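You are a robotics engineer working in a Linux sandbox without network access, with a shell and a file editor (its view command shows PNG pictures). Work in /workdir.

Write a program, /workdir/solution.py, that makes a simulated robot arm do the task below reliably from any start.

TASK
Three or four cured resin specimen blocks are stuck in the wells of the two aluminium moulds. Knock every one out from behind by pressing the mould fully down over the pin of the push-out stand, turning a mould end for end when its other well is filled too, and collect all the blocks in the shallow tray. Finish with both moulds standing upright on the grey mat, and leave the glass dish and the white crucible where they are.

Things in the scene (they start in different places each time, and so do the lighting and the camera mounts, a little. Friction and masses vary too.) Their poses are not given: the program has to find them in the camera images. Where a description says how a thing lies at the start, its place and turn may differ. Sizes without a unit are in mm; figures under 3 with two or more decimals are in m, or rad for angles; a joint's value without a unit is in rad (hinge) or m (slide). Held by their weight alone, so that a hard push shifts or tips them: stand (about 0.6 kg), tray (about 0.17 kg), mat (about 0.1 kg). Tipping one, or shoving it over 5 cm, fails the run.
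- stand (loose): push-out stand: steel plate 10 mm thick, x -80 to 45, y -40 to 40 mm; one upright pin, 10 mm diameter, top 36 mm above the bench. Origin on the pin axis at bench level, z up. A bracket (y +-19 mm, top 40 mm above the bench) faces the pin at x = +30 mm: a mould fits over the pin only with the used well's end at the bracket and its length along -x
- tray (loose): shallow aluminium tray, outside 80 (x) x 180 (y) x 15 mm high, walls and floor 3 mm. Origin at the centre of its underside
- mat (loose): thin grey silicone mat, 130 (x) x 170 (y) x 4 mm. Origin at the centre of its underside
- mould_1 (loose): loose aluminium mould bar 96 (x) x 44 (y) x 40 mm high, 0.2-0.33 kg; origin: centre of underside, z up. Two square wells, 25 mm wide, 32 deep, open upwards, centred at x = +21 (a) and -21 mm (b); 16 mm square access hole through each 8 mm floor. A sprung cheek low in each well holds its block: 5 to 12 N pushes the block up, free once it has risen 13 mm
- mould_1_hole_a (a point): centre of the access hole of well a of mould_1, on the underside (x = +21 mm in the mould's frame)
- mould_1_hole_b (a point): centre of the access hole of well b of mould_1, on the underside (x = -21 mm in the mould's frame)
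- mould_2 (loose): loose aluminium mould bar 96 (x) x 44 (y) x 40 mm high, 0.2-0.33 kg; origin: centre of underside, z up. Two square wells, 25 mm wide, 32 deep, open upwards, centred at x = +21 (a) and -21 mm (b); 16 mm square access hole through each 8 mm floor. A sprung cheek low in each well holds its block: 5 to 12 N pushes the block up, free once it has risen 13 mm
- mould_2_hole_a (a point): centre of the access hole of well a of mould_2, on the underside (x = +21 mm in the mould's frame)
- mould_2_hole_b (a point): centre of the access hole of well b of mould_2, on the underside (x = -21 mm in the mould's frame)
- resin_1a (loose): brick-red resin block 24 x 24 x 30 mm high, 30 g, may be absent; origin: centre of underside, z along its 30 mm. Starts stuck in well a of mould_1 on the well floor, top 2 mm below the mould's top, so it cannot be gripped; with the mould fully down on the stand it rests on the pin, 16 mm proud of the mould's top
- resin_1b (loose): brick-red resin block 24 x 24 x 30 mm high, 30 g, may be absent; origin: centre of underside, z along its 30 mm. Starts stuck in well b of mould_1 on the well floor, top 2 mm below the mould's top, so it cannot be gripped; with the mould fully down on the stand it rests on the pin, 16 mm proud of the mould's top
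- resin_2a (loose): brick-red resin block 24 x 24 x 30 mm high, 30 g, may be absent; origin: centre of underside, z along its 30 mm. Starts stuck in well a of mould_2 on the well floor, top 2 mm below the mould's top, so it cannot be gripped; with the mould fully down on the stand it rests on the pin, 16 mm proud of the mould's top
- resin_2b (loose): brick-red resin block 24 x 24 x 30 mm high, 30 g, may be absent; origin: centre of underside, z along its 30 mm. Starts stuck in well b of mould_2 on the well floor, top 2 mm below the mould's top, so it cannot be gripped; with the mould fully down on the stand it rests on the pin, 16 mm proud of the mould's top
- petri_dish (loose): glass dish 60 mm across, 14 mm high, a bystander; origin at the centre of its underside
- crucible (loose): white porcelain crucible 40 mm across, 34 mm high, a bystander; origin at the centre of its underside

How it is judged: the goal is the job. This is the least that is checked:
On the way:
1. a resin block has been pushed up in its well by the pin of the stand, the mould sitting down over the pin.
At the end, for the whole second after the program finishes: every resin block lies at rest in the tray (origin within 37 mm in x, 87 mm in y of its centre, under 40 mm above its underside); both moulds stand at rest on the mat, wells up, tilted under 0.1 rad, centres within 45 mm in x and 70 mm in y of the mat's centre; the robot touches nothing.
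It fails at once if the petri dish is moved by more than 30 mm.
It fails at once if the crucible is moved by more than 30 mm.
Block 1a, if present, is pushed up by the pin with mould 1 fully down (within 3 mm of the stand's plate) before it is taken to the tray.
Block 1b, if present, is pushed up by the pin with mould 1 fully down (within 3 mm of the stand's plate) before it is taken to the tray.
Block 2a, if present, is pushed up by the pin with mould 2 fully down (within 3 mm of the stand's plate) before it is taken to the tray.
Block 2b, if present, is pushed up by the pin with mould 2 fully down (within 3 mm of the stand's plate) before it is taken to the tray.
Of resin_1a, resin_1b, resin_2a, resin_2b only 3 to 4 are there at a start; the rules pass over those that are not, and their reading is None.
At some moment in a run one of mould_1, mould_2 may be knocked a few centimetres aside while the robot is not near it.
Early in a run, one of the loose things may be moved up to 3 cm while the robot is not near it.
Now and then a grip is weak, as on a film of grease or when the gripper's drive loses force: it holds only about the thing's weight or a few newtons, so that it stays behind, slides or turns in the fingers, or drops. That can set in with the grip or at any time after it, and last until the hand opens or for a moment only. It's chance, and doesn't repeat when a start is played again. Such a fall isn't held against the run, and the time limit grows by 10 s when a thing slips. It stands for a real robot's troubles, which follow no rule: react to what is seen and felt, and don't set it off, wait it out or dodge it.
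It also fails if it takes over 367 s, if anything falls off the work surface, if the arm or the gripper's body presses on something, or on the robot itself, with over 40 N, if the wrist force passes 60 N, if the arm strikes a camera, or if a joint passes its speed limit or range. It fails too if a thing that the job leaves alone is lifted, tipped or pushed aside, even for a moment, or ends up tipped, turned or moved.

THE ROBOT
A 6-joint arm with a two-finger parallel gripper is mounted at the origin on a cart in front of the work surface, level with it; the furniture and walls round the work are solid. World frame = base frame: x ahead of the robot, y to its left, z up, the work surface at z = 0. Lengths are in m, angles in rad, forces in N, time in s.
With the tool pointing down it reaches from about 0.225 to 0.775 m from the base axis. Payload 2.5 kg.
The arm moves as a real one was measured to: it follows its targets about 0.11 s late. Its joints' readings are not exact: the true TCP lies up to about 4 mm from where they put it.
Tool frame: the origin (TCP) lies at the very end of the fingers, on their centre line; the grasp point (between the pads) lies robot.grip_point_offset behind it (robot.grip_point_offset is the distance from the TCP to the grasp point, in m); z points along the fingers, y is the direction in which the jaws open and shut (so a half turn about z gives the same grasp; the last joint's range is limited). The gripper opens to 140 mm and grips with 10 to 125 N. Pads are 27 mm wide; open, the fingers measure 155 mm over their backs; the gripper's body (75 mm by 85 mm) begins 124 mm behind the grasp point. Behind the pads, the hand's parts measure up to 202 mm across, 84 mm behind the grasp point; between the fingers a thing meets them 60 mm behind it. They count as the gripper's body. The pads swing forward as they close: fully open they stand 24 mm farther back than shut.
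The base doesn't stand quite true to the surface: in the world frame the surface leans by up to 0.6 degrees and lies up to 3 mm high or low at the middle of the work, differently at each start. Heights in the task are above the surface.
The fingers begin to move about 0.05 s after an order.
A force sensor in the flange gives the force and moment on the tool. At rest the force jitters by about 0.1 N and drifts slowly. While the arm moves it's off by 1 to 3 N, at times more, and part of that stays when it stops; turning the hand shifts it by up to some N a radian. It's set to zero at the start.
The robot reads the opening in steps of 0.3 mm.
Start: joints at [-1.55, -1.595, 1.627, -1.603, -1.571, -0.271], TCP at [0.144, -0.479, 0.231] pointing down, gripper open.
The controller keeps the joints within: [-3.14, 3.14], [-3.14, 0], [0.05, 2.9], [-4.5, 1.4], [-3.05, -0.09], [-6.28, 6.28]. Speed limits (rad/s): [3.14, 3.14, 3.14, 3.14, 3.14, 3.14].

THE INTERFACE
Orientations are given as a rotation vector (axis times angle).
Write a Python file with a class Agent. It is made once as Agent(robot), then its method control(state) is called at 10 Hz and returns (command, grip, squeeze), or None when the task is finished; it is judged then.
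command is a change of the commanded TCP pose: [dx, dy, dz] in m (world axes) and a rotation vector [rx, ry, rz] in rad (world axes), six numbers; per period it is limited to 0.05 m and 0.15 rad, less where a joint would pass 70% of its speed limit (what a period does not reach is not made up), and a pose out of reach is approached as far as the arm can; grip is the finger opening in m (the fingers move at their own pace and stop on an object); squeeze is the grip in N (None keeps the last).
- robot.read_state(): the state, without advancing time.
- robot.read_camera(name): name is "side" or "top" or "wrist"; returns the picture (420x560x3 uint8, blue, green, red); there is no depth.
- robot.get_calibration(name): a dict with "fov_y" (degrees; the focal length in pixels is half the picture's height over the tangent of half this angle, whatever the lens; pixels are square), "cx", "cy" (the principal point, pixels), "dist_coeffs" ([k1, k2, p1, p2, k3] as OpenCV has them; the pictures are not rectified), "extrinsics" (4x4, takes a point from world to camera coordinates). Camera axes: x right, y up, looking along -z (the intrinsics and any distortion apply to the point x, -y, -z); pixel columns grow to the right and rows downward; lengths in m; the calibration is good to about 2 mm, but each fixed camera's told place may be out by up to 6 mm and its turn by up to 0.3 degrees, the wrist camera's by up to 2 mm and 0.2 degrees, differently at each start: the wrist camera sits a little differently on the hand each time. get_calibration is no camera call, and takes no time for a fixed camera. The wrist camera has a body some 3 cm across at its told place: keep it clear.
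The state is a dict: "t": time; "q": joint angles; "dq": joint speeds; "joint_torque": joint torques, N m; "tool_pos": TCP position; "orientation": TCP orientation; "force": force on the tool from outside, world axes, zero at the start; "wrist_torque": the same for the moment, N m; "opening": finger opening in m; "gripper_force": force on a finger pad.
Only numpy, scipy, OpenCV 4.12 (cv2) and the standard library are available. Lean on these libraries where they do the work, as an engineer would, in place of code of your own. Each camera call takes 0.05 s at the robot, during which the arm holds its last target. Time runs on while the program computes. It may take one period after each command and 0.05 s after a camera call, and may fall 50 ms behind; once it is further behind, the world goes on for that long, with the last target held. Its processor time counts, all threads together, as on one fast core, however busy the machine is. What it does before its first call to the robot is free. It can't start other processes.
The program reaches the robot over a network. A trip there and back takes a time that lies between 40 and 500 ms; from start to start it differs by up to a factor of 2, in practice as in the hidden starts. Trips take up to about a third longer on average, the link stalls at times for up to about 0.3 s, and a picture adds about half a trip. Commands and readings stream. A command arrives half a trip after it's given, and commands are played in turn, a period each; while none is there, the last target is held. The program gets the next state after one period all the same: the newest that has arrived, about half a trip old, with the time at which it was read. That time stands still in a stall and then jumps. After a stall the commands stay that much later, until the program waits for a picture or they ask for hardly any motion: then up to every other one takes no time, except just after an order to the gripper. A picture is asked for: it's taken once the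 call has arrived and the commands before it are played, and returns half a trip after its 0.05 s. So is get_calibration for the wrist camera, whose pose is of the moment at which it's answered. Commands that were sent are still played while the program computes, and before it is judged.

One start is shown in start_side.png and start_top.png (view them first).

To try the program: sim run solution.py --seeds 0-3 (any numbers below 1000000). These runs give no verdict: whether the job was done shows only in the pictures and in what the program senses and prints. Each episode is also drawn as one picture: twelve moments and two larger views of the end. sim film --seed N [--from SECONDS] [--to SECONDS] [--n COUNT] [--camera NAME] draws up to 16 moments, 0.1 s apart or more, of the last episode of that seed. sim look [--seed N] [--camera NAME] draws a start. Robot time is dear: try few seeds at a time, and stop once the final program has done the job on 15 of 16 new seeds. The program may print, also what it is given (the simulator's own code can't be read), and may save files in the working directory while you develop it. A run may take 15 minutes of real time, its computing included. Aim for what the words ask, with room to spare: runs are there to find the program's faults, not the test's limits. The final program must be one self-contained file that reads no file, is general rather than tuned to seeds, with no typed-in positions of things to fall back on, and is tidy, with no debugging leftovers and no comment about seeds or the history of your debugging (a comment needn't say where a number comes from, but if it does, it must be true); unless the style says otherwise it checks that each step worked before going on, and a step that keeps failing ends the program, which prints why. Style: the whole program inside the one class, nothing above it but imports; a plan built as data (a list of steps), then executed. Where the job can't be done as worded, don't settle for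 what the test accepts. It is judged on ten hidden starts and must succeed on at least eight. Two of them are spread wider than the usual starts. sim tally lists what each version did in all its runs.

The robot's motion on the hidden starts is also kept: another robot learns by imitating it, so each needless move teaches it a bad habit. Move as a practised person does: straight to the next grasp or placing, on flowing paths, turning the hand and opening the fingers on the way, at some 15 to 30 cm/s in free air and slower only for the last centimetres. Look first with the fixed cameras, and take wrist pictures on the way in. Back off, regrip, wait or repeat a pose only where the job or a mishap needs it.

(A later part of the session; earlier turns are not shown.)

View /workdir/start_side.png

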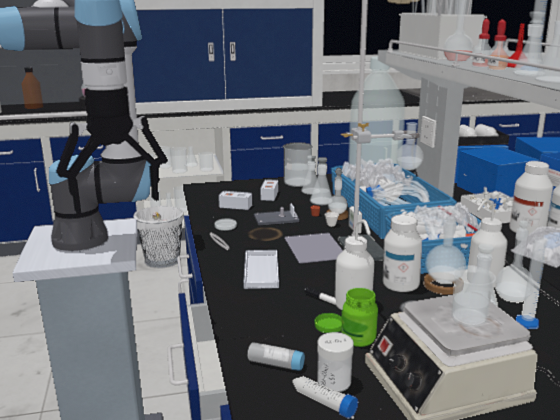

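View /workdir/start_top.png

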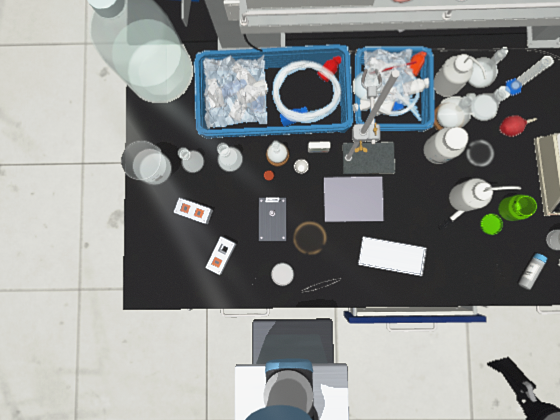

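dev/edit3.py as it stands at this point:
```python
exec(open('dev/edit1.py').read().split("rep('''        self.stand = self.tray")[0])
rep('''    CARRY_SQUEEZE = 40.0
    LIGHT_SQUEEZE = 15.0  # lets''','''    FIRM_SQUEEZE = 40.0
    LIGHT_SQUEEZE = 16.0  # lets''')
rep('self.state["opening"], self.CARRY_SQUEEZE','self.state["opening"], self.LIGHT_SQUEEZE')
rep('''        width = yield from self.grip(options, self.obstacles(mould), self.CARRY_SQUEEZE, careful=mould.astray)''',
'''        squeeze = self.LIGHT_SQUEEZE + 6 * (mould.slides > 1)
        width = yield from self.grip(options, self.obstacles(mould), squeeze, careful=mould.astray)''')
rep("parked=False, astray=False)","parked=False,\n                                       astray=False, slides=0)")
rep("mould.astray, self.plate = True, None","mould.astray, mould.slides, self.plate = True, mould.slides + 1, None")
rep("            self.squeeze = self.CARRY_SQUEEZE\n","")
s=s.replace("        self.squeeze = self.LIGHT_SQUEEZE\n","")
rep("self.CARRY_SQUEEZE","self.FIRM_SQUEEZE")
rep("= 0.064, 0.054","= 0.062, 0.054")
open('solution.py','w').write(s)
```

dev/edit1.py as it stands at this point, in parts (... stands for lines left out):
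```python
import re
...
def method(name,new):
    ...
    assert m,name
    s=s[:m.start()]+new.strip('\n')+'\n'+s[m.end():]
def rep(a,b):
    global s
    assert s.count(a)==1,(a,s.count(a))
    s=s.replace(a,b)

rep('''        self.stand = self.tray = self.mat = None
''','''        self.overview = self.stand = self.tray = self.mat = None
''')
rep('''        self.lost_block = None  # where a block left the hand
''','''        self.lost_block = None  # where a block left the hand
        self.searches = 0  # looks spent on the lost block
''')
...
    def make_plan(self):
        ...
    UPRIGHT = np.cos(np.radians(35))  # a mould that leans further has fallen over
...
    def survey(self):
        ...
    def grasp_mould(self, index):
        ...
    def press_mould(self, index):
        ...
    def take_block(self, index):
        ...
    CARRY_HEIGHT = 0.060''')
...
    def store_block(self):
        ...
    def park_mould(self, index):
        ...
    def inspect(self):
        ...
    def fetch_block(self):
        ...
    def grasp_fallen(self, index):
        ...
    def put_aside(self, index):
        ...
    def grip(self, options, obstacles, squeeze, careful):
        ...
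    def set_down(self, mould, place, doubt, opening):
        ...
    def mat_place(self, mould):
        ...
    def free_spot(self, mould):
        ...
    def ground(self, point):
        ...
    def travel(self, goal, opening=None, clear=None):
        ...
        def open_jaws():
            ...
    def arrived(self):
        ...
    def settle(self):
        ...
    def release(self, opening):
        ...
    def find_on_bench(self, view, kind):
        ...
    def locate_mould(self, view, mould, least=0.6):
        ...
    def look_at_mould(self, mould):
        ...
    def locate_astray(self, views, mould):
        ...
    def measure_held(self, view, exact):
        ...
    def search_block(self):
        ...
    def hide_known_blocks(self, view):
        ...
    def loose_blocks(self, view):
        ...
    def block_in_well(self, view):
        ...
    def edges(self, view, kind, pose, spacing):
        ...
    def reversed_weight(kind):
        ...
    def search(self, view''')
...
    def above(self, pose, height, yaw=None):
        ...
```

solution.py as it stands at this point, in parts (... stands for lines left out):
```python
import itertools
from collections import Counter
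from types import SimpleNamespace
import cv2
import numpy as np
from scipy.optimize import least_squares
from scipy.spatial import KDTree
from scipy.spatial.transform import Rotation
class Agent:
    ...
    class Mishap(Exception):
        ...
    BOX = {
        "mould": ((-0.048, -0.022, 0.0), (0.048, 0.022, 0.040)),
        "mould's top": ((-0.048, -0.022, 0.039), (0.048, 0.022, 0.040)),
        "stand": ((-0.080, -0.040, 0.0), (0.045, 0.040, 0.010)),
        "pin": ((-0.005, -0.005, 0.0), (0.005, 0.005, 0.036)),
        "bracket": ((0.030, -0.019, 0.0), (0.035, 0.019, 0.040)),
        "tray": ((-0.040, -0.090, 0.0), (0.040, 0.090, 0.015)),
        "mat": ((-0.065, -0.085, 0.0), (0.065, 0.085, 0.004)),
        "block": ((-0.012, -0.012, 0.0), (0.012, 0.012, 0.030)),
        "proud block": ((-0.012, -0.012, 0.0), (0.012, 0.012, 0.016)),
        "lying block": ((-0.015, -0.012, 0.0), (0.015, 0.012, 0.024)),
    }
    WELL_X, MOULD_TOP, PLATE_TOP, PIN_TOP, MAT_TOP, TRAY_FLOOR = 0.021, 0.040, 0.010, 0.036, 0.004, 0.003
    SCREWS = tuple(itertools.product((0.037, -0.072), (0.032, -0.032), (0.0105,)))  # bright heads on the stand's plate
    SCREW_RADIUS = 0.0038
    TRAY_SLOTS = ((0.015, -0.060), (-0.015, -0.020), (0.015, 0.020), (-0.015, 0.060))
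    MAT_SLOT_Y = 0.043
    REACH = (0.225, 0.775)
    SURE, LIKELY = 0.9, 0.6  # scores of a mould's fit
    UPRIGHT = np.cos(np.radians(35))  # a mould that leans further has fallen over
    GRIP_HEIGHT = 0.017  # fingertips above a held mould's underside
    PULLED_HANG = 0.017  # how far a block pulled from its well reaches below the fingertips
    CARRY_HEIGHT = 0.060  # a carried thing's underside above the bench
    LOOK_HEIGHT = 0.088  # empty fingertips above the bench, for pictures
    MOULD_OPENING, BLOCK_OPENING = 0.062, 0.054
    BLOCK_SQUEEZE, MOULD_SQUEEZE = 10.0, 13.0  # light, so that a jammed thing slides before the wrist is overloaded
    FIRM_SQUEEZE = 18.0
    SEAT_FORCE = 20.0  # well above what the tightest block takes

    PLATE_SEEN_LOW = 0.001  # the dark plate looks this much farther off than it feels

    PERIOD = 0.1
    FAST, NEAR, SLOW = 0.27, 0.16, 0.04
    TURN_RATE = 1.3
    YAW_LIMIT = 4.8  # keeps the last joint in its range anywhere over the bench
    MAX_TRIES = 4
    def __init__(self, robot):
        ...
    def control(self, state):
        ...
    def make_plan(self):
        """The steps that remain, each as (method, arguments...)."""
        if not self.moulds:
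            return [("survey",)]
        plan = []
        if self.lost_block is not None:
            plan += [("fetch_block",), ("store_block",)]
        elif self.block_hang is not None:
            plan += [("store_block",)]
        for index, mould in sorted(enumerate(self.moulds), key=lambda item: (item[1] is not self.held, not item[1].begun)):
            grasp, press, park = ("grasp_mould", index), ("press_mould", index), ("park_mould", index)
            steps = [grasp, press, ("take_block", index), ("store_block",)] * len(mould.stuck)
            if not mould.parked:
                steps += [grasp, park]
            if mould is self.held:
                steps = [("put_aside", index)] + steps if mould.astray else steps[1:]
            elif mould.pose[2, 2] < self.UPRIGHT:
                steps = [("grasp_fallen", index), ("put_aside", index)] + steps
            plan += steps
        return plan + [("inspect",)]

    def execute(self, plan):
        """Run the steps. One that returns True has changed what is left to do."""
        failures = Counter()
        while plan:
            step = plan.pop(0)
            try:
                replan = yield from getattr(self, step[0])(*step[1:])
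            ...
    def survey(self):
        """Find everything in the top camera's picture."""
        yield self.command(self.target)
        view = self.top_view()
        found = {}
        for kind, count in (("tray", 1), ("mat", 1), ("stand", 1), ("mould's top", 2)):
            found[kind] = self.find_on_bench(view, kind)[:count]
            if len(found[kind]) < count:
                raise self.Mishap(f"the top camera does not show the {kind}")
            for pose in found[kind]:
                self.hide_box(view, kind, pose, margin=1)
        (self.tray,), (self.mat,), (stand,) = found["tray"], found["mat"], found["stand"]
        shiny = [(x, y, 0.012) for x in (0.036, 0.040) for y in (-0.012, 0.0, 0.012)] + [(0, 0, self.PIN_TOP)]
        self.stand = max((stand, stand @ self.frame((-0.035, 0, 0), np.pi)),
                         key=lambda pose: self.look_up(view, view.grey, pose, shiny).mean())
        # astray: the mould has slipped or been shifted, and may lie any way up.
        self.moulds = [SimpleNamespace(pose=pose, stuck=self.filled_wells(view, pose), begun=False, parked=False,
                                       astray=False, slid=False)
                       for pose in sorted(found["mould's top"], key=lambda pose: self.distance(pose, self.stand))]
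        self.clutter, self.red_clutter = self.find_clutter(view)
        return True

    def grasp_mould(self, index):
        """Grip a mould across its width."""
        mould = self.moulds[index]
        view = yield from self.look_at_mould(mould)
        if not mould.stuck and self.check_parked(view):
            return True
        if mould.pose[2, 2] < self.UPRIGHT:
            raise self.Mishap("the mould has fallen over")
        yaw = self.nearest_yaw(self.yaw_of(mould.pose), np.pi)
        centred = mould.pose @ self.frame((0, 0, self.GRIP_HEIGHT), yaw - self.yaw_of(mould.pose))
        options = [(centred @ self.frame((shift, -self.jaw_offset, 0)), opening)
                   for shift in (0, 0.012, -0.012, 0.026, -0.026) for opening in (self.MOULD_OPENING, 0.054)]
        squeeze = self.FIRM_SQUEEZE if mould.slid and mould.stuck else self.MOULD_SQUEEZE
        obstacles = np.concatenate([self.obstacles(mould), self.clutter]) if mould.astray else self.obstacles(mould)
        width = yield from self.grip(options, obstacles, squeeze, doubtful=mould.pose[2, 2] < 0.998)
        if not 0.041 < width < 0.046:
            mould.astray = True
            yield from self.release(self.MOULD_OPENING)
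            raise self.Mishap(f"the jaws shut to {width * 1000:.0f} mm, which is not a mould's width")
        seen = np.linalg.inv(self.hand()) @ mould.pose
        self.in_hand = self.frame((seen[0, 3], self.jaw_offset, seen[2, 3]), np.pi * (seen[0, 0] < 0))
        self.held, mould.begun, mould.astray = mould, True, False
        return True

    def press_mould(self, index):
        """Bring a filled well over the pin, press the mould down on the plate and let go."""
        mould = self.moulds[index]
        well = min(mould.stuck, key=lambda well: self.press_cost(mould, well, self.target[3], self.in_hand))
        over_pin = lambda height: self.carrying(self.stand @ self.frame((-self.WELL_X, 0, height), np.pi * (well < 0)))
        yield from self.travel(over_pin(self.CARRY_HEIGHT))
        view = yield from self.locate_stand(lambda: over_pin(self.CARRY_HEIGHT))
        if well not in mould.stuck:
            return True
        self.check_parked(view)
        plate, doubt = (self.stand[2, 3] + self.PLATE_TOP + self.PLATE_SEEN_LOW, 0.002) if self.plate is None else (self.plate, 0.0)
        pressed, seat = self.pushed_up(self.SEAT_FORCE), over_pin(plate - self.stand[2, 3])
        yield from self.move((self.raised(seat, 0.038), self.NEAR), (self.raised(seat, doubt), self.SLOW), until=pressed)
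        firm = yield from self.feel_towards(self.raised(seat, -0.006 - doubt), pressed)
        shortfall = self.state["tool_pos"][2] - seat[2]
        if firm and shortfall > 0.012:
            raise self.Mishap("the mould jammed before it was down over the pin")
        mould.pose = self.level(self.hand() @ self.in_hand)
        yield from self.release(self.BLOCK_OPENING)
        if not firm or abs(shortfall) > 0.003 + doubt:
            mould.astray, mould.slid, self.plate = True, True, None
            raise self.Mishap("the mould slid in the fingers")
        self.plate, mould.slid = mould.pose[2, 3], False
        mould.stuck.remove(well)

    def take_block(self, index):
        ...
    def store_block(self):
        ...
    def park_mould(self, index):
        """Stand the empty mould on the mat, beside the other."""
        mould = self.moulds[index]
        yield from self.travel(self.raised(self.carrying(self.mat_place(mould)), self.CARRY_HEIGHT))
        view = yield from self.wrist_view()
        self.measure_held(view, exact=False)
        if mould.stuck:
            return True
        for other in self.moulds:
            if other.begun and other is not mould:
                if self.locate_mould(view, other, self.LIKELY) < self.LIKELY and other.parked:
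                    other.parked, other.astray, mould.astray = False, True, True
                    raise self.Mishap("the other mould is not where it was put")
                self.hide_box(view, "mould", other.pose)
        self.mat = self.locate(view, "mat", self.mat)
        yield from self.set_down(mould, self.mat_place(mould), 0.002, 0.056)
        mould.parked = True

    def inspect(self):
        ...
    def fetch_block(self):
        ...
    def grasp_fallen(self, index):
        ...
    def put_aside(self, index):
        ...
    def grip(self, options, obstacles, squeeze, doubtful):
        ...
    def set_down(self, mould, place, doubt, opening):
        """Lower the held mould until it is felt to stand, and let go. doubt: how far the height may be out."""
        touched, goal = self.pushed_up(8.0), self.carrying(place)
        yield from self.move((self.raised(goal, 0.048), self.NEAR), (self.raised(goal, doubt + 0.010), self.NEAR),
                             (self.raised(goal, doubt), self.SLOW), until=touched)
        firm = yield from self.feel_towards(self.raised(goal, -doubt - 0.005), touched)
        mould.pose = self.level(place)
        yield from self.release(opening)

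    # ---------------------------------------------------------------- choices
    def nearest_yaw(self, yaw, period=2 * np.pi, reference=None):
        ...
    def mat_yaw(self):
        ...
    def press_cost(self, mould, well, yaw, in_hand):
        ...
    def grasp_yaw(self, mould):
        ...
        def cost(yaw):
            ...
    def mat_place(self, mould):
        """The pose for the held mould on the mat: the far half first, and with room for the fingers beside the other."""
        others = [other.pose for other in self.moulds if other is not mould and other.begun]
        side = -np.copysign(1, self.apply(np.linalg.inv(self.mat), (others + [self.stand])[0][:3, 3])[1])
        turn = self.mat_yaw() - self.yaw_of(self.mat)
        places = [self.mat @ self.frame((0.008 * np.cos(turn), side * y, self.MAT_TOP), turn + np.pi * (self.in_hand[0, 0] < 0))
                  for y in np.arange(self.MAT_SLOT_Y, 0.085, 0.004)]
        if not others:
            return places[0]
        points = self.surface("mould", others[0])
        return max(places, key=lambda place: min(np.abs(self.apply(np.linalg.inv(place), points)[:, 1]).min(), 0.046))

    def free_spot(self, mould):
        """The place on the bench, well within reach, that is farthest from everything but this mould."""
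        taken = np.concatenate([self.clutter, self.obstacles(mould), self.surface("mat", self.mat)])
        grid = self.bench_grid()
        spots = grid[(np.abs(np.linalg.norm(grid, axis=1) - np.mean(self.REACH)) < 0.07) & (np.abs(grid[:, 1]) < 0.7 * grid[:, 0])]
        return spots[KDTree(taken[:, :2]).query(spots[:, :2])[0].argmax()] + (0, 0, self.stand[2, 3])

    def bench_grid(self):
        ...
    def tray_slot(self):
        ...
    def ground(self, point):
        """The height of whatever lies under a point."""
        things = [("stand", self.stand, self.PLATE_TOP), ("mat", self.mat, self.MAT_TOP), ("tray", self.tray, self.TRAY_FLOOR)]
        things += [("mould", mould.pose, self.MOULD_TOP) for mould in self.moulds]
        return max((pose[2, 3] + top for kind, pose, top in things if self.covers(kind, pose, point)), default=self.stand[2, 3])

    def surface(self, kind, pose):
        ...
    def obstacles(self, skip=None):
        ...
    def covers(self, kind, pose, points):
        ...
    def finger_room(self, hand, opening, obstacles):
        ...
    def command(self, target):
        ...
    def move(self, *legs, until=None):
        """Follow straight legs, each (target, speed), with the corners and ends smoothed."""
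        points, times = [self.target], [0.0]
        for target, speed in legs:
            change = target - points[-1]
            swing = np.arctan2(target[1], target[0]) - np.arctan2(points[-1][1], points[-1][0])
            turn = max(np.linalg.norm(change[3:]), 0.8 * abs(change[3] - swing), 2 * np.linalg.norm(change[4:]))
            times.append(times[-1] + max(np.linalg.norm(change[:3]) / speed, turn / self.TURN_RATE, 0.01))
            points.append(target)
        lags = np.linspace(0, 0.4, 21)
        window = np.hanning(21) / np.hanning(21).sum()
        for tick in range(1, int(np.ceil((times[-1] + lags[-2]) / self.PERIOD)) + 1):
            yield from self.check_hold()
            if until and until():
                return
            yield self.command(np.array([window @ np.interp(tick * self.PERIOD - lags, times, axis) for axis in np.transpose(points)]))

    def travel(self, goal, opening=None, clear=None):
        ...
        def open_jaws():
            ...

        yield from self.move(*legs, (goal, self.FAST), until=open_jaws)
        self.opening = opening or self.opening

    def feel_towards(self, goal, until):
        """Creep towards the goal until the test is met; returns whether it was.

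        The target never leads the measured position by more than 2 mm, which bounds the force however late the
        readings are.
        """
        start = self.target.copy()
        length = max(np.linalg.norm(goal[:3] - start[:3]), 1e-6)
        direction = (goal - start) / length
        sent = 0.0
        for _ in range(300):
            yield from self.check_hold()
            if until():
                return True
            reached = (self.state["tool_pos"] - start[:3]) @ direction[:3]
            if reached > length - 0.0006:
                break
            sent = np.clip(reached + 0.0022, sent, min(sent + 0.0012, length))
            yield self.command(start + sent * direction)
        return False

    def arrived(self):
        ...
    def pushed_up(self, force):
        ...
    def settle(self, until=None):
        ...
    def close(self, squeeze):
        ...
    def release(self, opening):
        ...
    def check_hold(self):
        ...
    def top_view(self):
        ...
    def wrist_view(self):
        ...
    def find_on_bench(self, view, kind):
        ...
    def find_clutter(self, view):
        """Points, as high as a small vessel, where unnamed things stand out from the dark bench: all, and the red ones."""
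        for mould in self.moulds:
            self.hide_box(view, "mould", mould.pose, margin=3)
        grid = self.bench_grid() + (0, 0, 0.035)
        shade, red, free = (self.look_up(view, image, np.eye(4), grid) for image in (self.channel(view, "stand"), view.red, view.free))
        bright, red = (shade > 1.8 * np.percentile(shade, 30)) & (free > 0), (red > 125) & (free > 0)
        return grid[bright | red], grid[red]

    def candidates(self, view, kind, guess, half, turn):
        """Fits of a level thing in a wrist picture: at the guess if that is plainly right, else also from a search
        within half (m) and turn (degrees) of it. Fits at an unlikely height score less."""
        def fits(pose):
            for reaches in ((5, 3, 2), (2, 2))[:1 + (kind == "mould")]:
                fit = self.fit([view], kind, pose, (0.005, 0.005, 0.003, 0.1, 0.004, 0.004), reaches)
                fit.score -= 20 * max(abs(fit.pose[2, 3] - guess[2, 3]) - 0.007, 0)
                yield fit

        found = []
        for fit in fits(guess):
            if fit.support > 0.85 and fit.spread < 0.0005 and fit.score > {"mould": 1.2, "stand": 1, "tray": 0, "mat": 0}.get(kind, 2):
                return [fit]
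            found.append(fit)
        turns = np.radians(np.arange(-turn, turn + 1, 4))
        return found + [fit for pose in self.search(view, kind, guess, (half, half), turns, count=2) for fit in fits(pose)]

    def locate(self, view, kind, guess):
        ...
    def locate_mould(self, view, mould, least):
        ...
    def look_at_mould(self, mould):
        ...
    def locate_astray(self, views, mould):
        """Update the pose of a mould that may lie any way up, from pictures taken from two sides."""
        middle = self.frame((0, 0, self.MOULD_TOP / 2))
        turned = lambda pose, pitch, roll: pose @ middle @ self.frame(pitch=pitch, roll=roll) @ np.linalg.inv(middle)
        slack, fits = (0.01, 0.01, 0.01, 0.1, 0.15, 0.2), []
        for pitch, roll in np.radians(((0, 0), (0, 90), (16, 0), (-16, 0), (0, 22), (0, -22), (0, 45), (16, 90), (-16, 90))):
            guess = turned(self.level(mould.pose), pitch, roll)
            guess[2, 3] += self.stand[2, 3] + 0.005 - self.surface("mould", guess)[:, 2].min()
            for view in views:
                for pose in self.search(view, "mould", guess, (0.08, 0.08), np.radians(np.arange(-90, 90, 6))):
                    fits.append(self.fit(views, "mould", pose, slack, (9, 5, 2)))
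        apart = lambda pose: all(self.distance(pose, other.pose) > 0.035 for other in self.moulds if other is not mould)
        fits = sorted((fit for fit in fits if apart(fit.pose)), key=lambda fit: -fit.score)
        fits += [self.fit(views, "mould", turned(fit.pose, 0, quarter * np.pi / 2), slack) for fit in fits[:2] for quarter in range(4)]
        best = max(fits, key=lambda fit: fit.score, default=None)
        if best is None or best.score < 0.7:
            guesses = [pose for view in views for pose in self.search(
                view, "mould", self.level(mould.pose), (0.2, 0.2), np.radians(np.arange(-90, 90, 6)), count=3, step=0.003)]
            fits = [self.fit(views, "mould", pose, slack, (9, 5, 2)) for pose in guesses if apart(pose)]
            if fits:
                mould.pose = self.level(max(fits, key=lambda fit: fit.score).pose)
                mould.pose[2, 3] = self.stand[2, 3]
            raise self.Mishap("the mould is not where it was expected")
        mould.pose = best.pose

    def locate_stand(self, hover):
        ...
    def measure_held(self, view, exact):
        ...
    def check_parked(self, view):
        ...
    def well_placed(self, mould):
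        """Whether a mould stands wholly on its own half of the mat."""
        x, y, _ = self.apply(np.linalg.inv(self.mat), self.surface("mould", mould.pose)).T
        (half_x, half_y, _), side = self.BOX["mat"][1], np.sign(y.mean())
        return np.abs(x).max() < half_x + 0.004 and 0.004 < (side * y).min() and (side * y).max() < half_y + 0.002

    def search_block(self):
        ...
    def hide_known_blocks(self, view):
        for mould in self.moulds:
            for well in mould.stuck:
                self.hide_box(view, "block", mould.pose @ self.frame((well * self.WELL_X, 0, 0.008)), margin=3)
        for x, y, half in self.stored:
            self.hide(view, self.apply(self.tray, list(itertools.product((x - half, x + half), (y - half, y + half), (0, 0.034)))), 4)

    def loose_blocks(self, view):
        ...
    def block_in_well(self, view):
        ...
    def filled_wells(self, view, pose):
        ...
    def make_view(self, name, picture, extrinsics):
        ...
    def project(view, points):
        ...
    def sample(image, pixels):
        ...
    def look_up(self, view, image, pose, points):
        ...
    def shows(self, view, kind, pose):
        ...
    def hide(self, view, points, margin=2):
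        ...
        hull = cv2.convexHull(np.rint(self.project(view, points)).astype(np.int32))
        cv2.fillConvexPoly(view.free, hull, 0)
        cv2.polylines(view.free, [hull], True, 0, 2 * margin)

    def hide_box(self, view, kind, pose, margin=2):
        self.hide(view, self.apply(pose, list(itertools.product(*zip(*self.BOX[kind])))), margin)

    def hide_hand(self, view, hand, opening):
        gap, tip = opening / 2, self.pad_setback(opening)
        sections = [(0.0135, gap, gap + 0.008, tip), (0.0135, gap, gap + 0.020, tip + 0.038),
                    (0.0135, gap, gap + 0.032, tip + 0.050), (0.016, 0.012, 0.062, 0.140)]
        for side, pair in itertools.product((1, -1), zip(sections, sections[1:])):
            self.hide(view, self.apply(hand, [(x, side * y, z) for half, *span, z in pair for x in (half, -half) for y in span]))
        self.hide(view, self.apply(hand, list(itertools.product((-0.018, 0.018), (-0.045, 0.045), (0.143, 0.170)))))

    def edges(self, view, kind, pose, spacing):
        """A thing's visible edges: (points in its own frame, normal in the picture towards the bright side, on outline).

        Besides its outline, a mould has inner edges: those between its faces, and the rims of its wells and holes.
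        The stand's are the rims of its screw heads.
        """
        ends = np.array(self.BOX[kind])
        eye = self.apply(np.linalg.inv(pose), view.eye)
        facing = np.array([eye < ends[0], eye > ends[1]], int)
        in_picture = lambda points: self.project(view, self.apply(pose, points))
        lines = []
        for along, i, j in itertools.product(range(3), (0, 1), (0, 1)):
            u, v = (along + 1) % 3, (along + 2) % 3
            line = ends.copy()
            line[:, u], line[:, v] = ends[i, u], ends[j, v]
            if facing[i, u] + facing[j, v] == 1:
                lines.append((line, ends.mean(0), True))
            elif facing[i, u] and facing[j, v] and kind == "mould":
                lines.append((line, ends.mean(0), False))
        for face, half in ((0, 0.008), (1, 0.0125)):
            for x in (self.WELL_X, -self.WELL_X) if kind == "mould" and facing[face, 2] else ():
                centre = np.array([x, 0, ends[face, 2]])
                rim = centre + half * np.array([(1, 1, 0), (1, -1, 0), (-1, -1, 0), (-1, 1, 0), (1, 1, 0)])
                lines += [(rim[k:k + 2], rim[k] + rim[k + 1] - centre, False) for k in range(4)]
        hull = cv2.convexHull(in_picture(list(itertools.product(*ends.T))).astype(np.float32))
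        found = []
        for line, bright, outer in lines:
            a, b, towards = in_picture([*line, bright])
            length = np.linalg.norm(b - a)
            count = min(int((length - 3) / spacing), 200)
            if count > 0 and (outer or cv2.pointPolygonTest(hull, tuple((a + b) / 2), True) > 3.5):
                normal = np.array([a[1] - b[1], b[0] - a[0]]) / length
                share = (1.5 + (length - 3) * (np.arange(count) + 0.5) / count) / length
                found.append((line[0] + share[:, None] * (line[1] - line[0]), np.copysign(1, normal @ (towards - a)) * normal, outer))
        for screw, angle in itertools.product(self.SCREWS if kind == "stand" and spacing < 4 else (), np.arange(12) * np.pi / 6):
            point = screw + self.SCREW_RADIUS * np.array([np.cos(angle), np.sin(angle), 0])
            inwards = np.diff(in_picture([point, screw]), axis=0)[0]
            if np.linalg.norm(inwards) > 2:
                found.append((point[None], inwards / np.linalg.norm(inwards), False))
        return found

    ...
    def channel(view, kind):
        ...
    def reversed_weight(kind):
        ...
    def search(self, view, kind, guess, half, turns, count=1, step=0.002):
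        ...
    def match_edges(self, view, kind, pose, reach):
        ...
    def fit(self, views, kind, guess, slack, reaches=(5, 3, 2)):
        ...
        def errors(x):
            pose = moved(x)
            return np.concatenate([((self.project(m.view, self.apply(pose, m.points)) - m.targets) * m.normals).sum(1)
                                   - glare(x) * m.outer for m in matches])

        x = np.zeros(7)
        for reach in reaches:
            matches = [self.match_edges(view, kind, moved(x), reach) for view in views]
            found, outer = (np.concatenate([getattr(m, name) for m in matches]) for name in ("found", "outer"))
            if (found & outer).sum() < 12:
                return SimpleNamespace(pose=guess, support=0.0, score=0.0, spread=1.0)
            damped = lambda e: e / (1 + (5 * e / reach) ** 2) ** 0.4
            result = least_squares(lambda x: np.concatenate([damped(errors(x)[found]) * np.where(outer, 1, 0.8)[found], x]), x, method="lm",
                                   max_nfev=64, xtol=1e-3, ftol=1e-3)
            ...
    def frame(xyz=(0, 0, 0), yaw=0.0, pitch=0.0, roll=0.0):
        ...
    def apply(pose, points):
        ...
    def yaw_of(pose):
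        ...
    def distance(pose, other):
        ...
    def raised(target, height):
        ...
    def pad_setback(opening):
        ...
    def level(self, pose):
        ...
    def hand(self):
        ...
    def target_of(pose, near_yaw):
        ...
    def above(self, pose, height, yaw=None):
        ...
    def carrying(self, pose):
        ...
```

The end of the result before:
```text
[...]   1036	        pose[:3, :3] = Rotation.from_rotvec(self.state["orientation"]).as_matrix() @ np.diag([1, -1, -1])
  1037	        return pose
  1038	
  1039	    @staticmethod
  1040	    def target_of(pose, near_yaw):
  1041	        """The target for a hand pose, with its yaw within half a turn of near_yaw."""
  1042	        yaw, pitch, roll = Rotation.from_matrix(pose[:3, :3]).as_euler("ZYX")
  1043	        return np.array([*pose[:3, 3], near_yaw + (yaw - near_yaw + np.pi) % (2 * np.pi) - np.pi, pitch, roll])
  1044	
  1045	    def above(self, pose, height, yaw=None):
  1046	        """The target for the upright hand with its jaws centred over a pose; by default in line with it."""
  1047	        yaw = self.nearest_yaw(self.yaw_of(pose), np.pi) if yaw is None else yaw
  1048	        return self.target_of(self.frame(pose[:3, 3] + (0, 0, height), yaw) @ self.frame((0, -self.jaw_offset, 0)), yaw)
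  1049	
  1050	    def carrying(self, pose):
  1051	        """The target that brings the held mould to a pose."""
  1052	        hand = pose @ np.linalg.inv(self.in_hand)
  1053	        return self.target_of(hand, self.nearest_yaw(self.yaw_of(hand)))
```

```bash
cd /workdir; cat > dev/edit10.py <<'E'
exec(open('dev/edit1.py').read().split("rep('''        self.stand = self.tray")[0])
rep('''        if not mould.stuck and self.check_parked(view):
            return True
        if mould.pose[2, 2] < self.UPRIGHT:
            raise self.Mishap("the mould has fallen over")
''','''        if mould.pose[2, 2] < self.UPRIGHT:
            raise self.Mishap("the mould has fallen over")
        tilted = mould.pose[2, 2] < np.cos(0.06)
        if not mould.stuck and not tilted and self.well_placed(mould):
            mould.parked, mould.astray = True, False
            return True
        if not mould.stuck and self.check_parked(view):
            return True
        for other in self.moulds:
            if not other.begun and other is not mould and self.distance(other.pose, mould.pose) < 0.14:
                self.locate_mould(view, other, self.SURE)
''')
rep("doubtful=mould.pose[2, 2] < 0.998)","doubtful=tilted)")
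rep('''        mould.pose = self.level(place)
        yield from self.release(opening)
''','''        mould.pose = self.level(place)
        yield from self.release(opening)
        return firm
''')
rep('''and let go. doubt: how far the height may be out."""''','''and let go; returns whether it was felt.

        doubt is how far the height of the place may be out.
        """''')
rep('''        yield from self.set_down(mould, self.mat_place(mould), 0.002, 0.056)
''','''        if not (yield from self.set_down(mould, self.mat_place(mould), 0.002, 0.056)):
            mould.astray = True
            raise self.Mishap("the mould was not felt to stand on the mat")
''')
rep("half_y + 0.002","half_y - 0.002")
rep("by more than 2 mm, which","by much over 2 mm, which")
rep('''with the corners and ends smoothed."""''','''with the corners and ends smoothed.

        until is called every period, and ends the move early if it returns True.
        """''')
rep('''        for index, mould in sorted(enumerate(self.moulds), key=lambda item: (item[1] is not self.held, not item[1].begun)):''',
'''        order = sorted(enumerate(self.moulds), key=lambda item: (item[1] is not self.held, not item[1].begun))
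        for index, mould in order:''')
rep('''        # astray: the mould has slipped or been shifted, and may lie any way up.
''','''        # stuck: the filled wells; astray: it may lie any way up; slid: it gave way in the fingers at its last press.
''')
rep('''        plate, doubt = (self.stand[2, 3] + self.PLATE_TOP + self.PLATE_SEEN_LOW, 0.002) if self.plate is None else (self.plate, 0.0)
        pressed, seat = self.pushed_up(self.SEAT_FORCE), over_pin(plate - self.stand[2, 3])
''','''        if self.plate is None:
            seat, doubt = over_pin(self.PLATE_TOP + self.PLATE_SEEN_LOW), 0.002
        else:
            seat, doubt = over_pin(self.plate - self.stand[2, 3]), 0.0
        pressed = self.pushed_up(self.SEAT_FORCE)
''')
rep('''            yield self.command(np.array([window @ np.interp(tick * self.PERIOD - lags, times, axis) for axis in np.transpose(points)]))''',
'''            moments = tick * self.PERIOD - lags
            yield self.command(np.array([window @ np.interp(moments, times, axis) for axis in np.transpose(points)]))''')
rep('''            result = least_squares(lambda x: np.concatenate([damped(errors(x)[found]) * np.where(outer, 1, 0.8)[found], x]), x, method="lm",
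                                   max_nfev=64, xtol=1e-3, ftol=1e-3)''','''            residuals = lambda x: np.concatenate([(damped(errors(x)) * np.where(outer, 1, 0.8))[found], x])
            result = least_squares(residuals, x, method="lm", max_nfev=64, xtol=1e-3, ftol=1e-3)''')
rep('''        found = []
        for fit in fits(guess):
            if fit.support > 0.85 and fit.spread < 0.0005 and fit.score > {"mould": 1.2, "stand": 1, "tray": 0, "mat": 0}.get(kind, 2):''',
'''        found, plain = [], {"mould": 1.2, "stand": 1.0, "tray": 0.85, "mat": 0.85}.get(kind, np.inf)
        for fit in fits(guess):
            if fit.support > 0.85 and fit.score > plain and fit.spread < 0.0005:''')
rep('''        shade, red, free = (self.look_up(view, image, np.eye(4), grid) for image in (self.channel(view, "stand"), view.red, view.free))''',
'''        images = self.channel(view, "stand"), view.red, view.free
        shade, red, free = (self.look_up(view, image, np.eye(4), grid) for image in images)''')
rep('''        fits += [self.fit(views, "mould", turned(fit.pose, 0, quarter * np.pi / 2), slack) for fit in fits[:2] for quarter in range(4)]''',
'''        fits += [self.fit(views, "mould", turned(fit.pose, 0, quarter * np.pi / 2), slack)
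                 for fit in fits[:2] for quarter in range(4)]''')
rep('''        spots = grid[(np.abs(np.linalg.norm(grid, axis=1) - np.mean(self.REACH)) < 0.07) & (np.abs(grid[:, 1]) < 0.7 * grid[:, 0])]''',
'''        mid_reach = np.abs(np.linalg.norm(grid, axis=1) - np.mean(self.REACH)) < 0.07
        spots = grid[mid_reach & (np.abs(grid[:, 1]) < 0.7 * grid[:, 0])]''')
rep('''        places = [self.mat @ self.frame((0.008 * np.cos(turn), side * y, self.MAT_TOP), turn + np.pi * (self.in_hand[0, 0] < 0))
''','''        x, yaw = 0.008 * np.cos(turn), turn + np.pi * (self.in_hand[0, 0] < 0)
        places = [self.mat @ self.frame((x, side * y, self.MAT_TOP), yaw)
''')
rep('''                found.append((line[0] + share[:, None] * (line[1] - line[0]), np.copysign(1, normal @ (towards - a)) * normal, outer))''',
'''                points = line[0] + share[:, None] * (line[1] - line[0])
                found.append((points, np.copysign(1, normal @ (towards - a)) * normal, outer))''')
rep('''        for screw, angle in itertools.product(self.SCREWS if kind == "stand" and spacing < 4 else (), np.arange(12) * np.pi / 6):''',
'''        screws = self.SCREWS if kind == "stand" and spacing < 4 else ()
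        for screw, angle in itertools.product(screws, np.arange(12) * np.pi / 6):''')
rep('''            self.hide(view, self.apply(hand, [(x, side * y, z) for half, *span, z in pair for x in (half, -half) for y in span]))''',
'''            corners = [(x, side * y, z) for half, *span, z in pair for x in (half, -half) for y in span]
            self.hide(view, self.apply(hand, corners))''')
rep('''    def hide_hand(self, view, hand, opening):
''','''    def hide_hand(self, view, hand, opening):
        """Mask the fingers and the gripper's body. A finger's sections are (half width, inner y, outer y, z)."""
''')
rep('''            self.hide(view, self.apply(self.tray, list(itertools.product((x - half, x + half), (y - half, y + half), (0, 0.034)))), 4)''',
'''            corners = list(itertools.product((x - half, x + half), (y - half, y + half), (0, 0.034)))
            self.hide(view, self.apply(self.tray, corners), margin=4)''')
rep('''        things = [("stand", self.stand, self.PLATE_TOP), ("mat", self.mat, self.MAT_TOP), ("tray", self.tray, self.TRAY_FLOOR)]
''','''        things = [("stand", self.stand, self.PLATE_TOP), ("mat", self.mat, self.MAT_TOP),
                  ("tray", self.tray, self.TRAY_FLOOR)]
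''')
rep('''        return max((pose[2, 3] + top for kind, pose, top in things if self.covers(kind, pose, point)), default=self.stand[2, 3])''',
'''        heights = [pose[2, 3] + top for kind, pose, top in things if self.covers(kind, pose, point)]
        return max(heights, default=self.stand[2, 3])''')
rep('''    SEAT_FORCE = 20.0  # well above what the tightest block takes

''','''    SEAT_FORCE = 20.0  # well above what the tightest block takes
''')
open('solution.py','w').write(s)
E
python3 dev/edit10.py; awk 'length>126{print FILENAME":"NR": "length}' solution.py; sed -n 250,312p solution.py; sim run solution.py --seeds 100-103
```

```text
solution.py:656: 128
solution.py:815: 127
        view = yield from self.wrist_view()
        self.measure_held(view, exact=False)
        if mould.stuck:
            return True
        for other in self.moulds:
            if other.begun and other is not mould:
                if self.locate_mould(view, other, self.LIKELY) < self.LIKELY and other.parked:
                    other.parked, other.astray, mould.astray = False, True, True
                    raise self.Mishap("the other mould is not where it was put")
                self.hide_box(view, "mould", other.pose)
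        self.mat = self.locate(view, "mat", self.mat)
        if not (yield from self.set_down(mould, self.mat_place(mould), 0.002, 0.056)):
            mould.astray = True
            raise self.Mishap("the mould was not felt to stand on the mat")
        mould.parked = True

    def inspect(self):
        """Lift the hand clear and check that both moulds stand well on the mat."""
        yield from self.move((self.raised(self.target, self.mat[2, 3] + 0.11 - self.target[2]), self.NEAR))
        view = yield from self.wrist_view()
        for mould in self.moulds:
            mould.astray = self.locate_mould(view, mould, self.LIKELY) < self.LIKELY
        offsets = np.abs(self.apply(np.linalg.inv(self.mat), [mould.pose[:3, 3] for mould in self.moulds]))[:, :2]
        if any(mould.astray for mould in self.moulds) or np.any(offsets > (0.022, 0.062)):
            for mould in self.moulds:
                mould.parked = self.well_placed(mould) and not mould.astray
            raise self.Mishap("a mould is out of place on the mat")

    # ---------------------------------------------------------------- steps that put a mishap right

    def fetch_block(self):
        """Find the block that slipped and grip it again, unless it fell well inside the tray."""
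        guess, view = yield from self.search_block()
        if self.distance(guess, view.hand) > 0.015:
            yield from self.travel(self.above(guess, self.LOOK_HEIGHT, self.target[3]))
            view = yield from self.wrist_view()
            self.hide_known_blocks(view)
        block, doubtful = self.block_in_well(view), False
        heights, sunk = (0.0032,), self.PULLED_HANG - 0.003
        if block is None:
            best = max((fit for kind in ("block", "lying block") for fit in self.candidates(view, kind, guess, 0.025, 88)),
                       key=lambda fit: fit.score)
            block, doubtful = self.level(best.pose) if best.score > 0.4 else guess, best.score < 0.7
            block[2, 3] = self.ground(block[:3, 3])
            heights, sunk = (0.011, 0.018), 0.0
        x, y, _ = self.apply(np.linalg.inv(self.tray), block[:3, 3])
        if abs(x) < 0.018 and abs(y) < 0.068:
            self.stored.append((x, y, 0.019))
            self.lost_block = None
            return True
        yaws = sorted((self.nearest_yaw(self.yaw_of(block) + turn, np.pi) for turn in (0, np.pi / 2)),
                      key=lambda yaw: abs(yaw - self.target[3]))
        options = [(self.frame(block[:3, 3] + (0, 0, height), yaw) @ self.frame((0, -self.jaw_offset, 0)), opening)
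                   for height in heights for opening in (0.05, 0.038) for yaw in yaws]
        width = yield from self.grip(options, np.concatenate([self.obstacles(), self.clutter]), self.BLOCK_SQUEEZE, doubtful)
        if not 0.020 < width < 0.040:
            self.lost_block = block
            yield from self.release(self.MOULD_OPENING)
            raise self.Mishap("the fingers missed the block")
        self.lost_block, self.block_hang = None, sunk + self.state["tool_pos"][2] - block[2, 3]

    def grasp_fallen(self, index):
        """Grip a fallen mould by its ends, leaning towards its wells so that it can be rolled upright."""
seed 100: ran (78.87 s, 1.87 s of it while the program computed)
  peaks (forces smoothed over 0.04 s; joint_speed as a share of its limit): {'wrist_N': 28.0, 'joint_speed': 0.53}
  printed:
    43.7 s, press_mould: the mould slipped out of the fingers
    Done: 4 blocks in the tray, both moulds on the mat.
seed 101: ran (76.13 s, 2.29 s of it while the program computed)
  peaks (forces smoothed over 0.04 s; joint_speed as a share of its limit): {'wrist_N': 33.8, 'joint_speed': 0.53}
  printed:
    19.9 s, press_mould: the mould slipped out of the fingers
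    Done: 4 blocks in the tray, both moulds on the mat.
seed 102: ran (80.01 s, 1.81 s of it while the program computed)
  peaks (forces smoothed over 0.04 s; joint_speed as a share of its limit): {'wrist_N': 28.55, 'joint_speed': 0.51}
  printed:
    Done: 4 blocks in the tray, both moulds on the mat.
seed 103: ran (65.18 s, 1.9 s of it while the program computed)
  peaks (forces smoothed over 0.04 s; joint_speed as a share of its limit): {'wrist_N': 33.73, 'joint_speed': 0.41}
  printed:
    Done: 3 blocks in the tray, both moulds on the mat.
seed 100 drawn, picture: /workdir/pics/film_19_100.png
seed 101 drawn, picture: /workdir/pics/film_19_101.png
seed 102 drawn, picture: /workdir/pics/film_19_102.png
seed 103 drawn, picture: /workdir/pics/film_19_103.png
4 run
```

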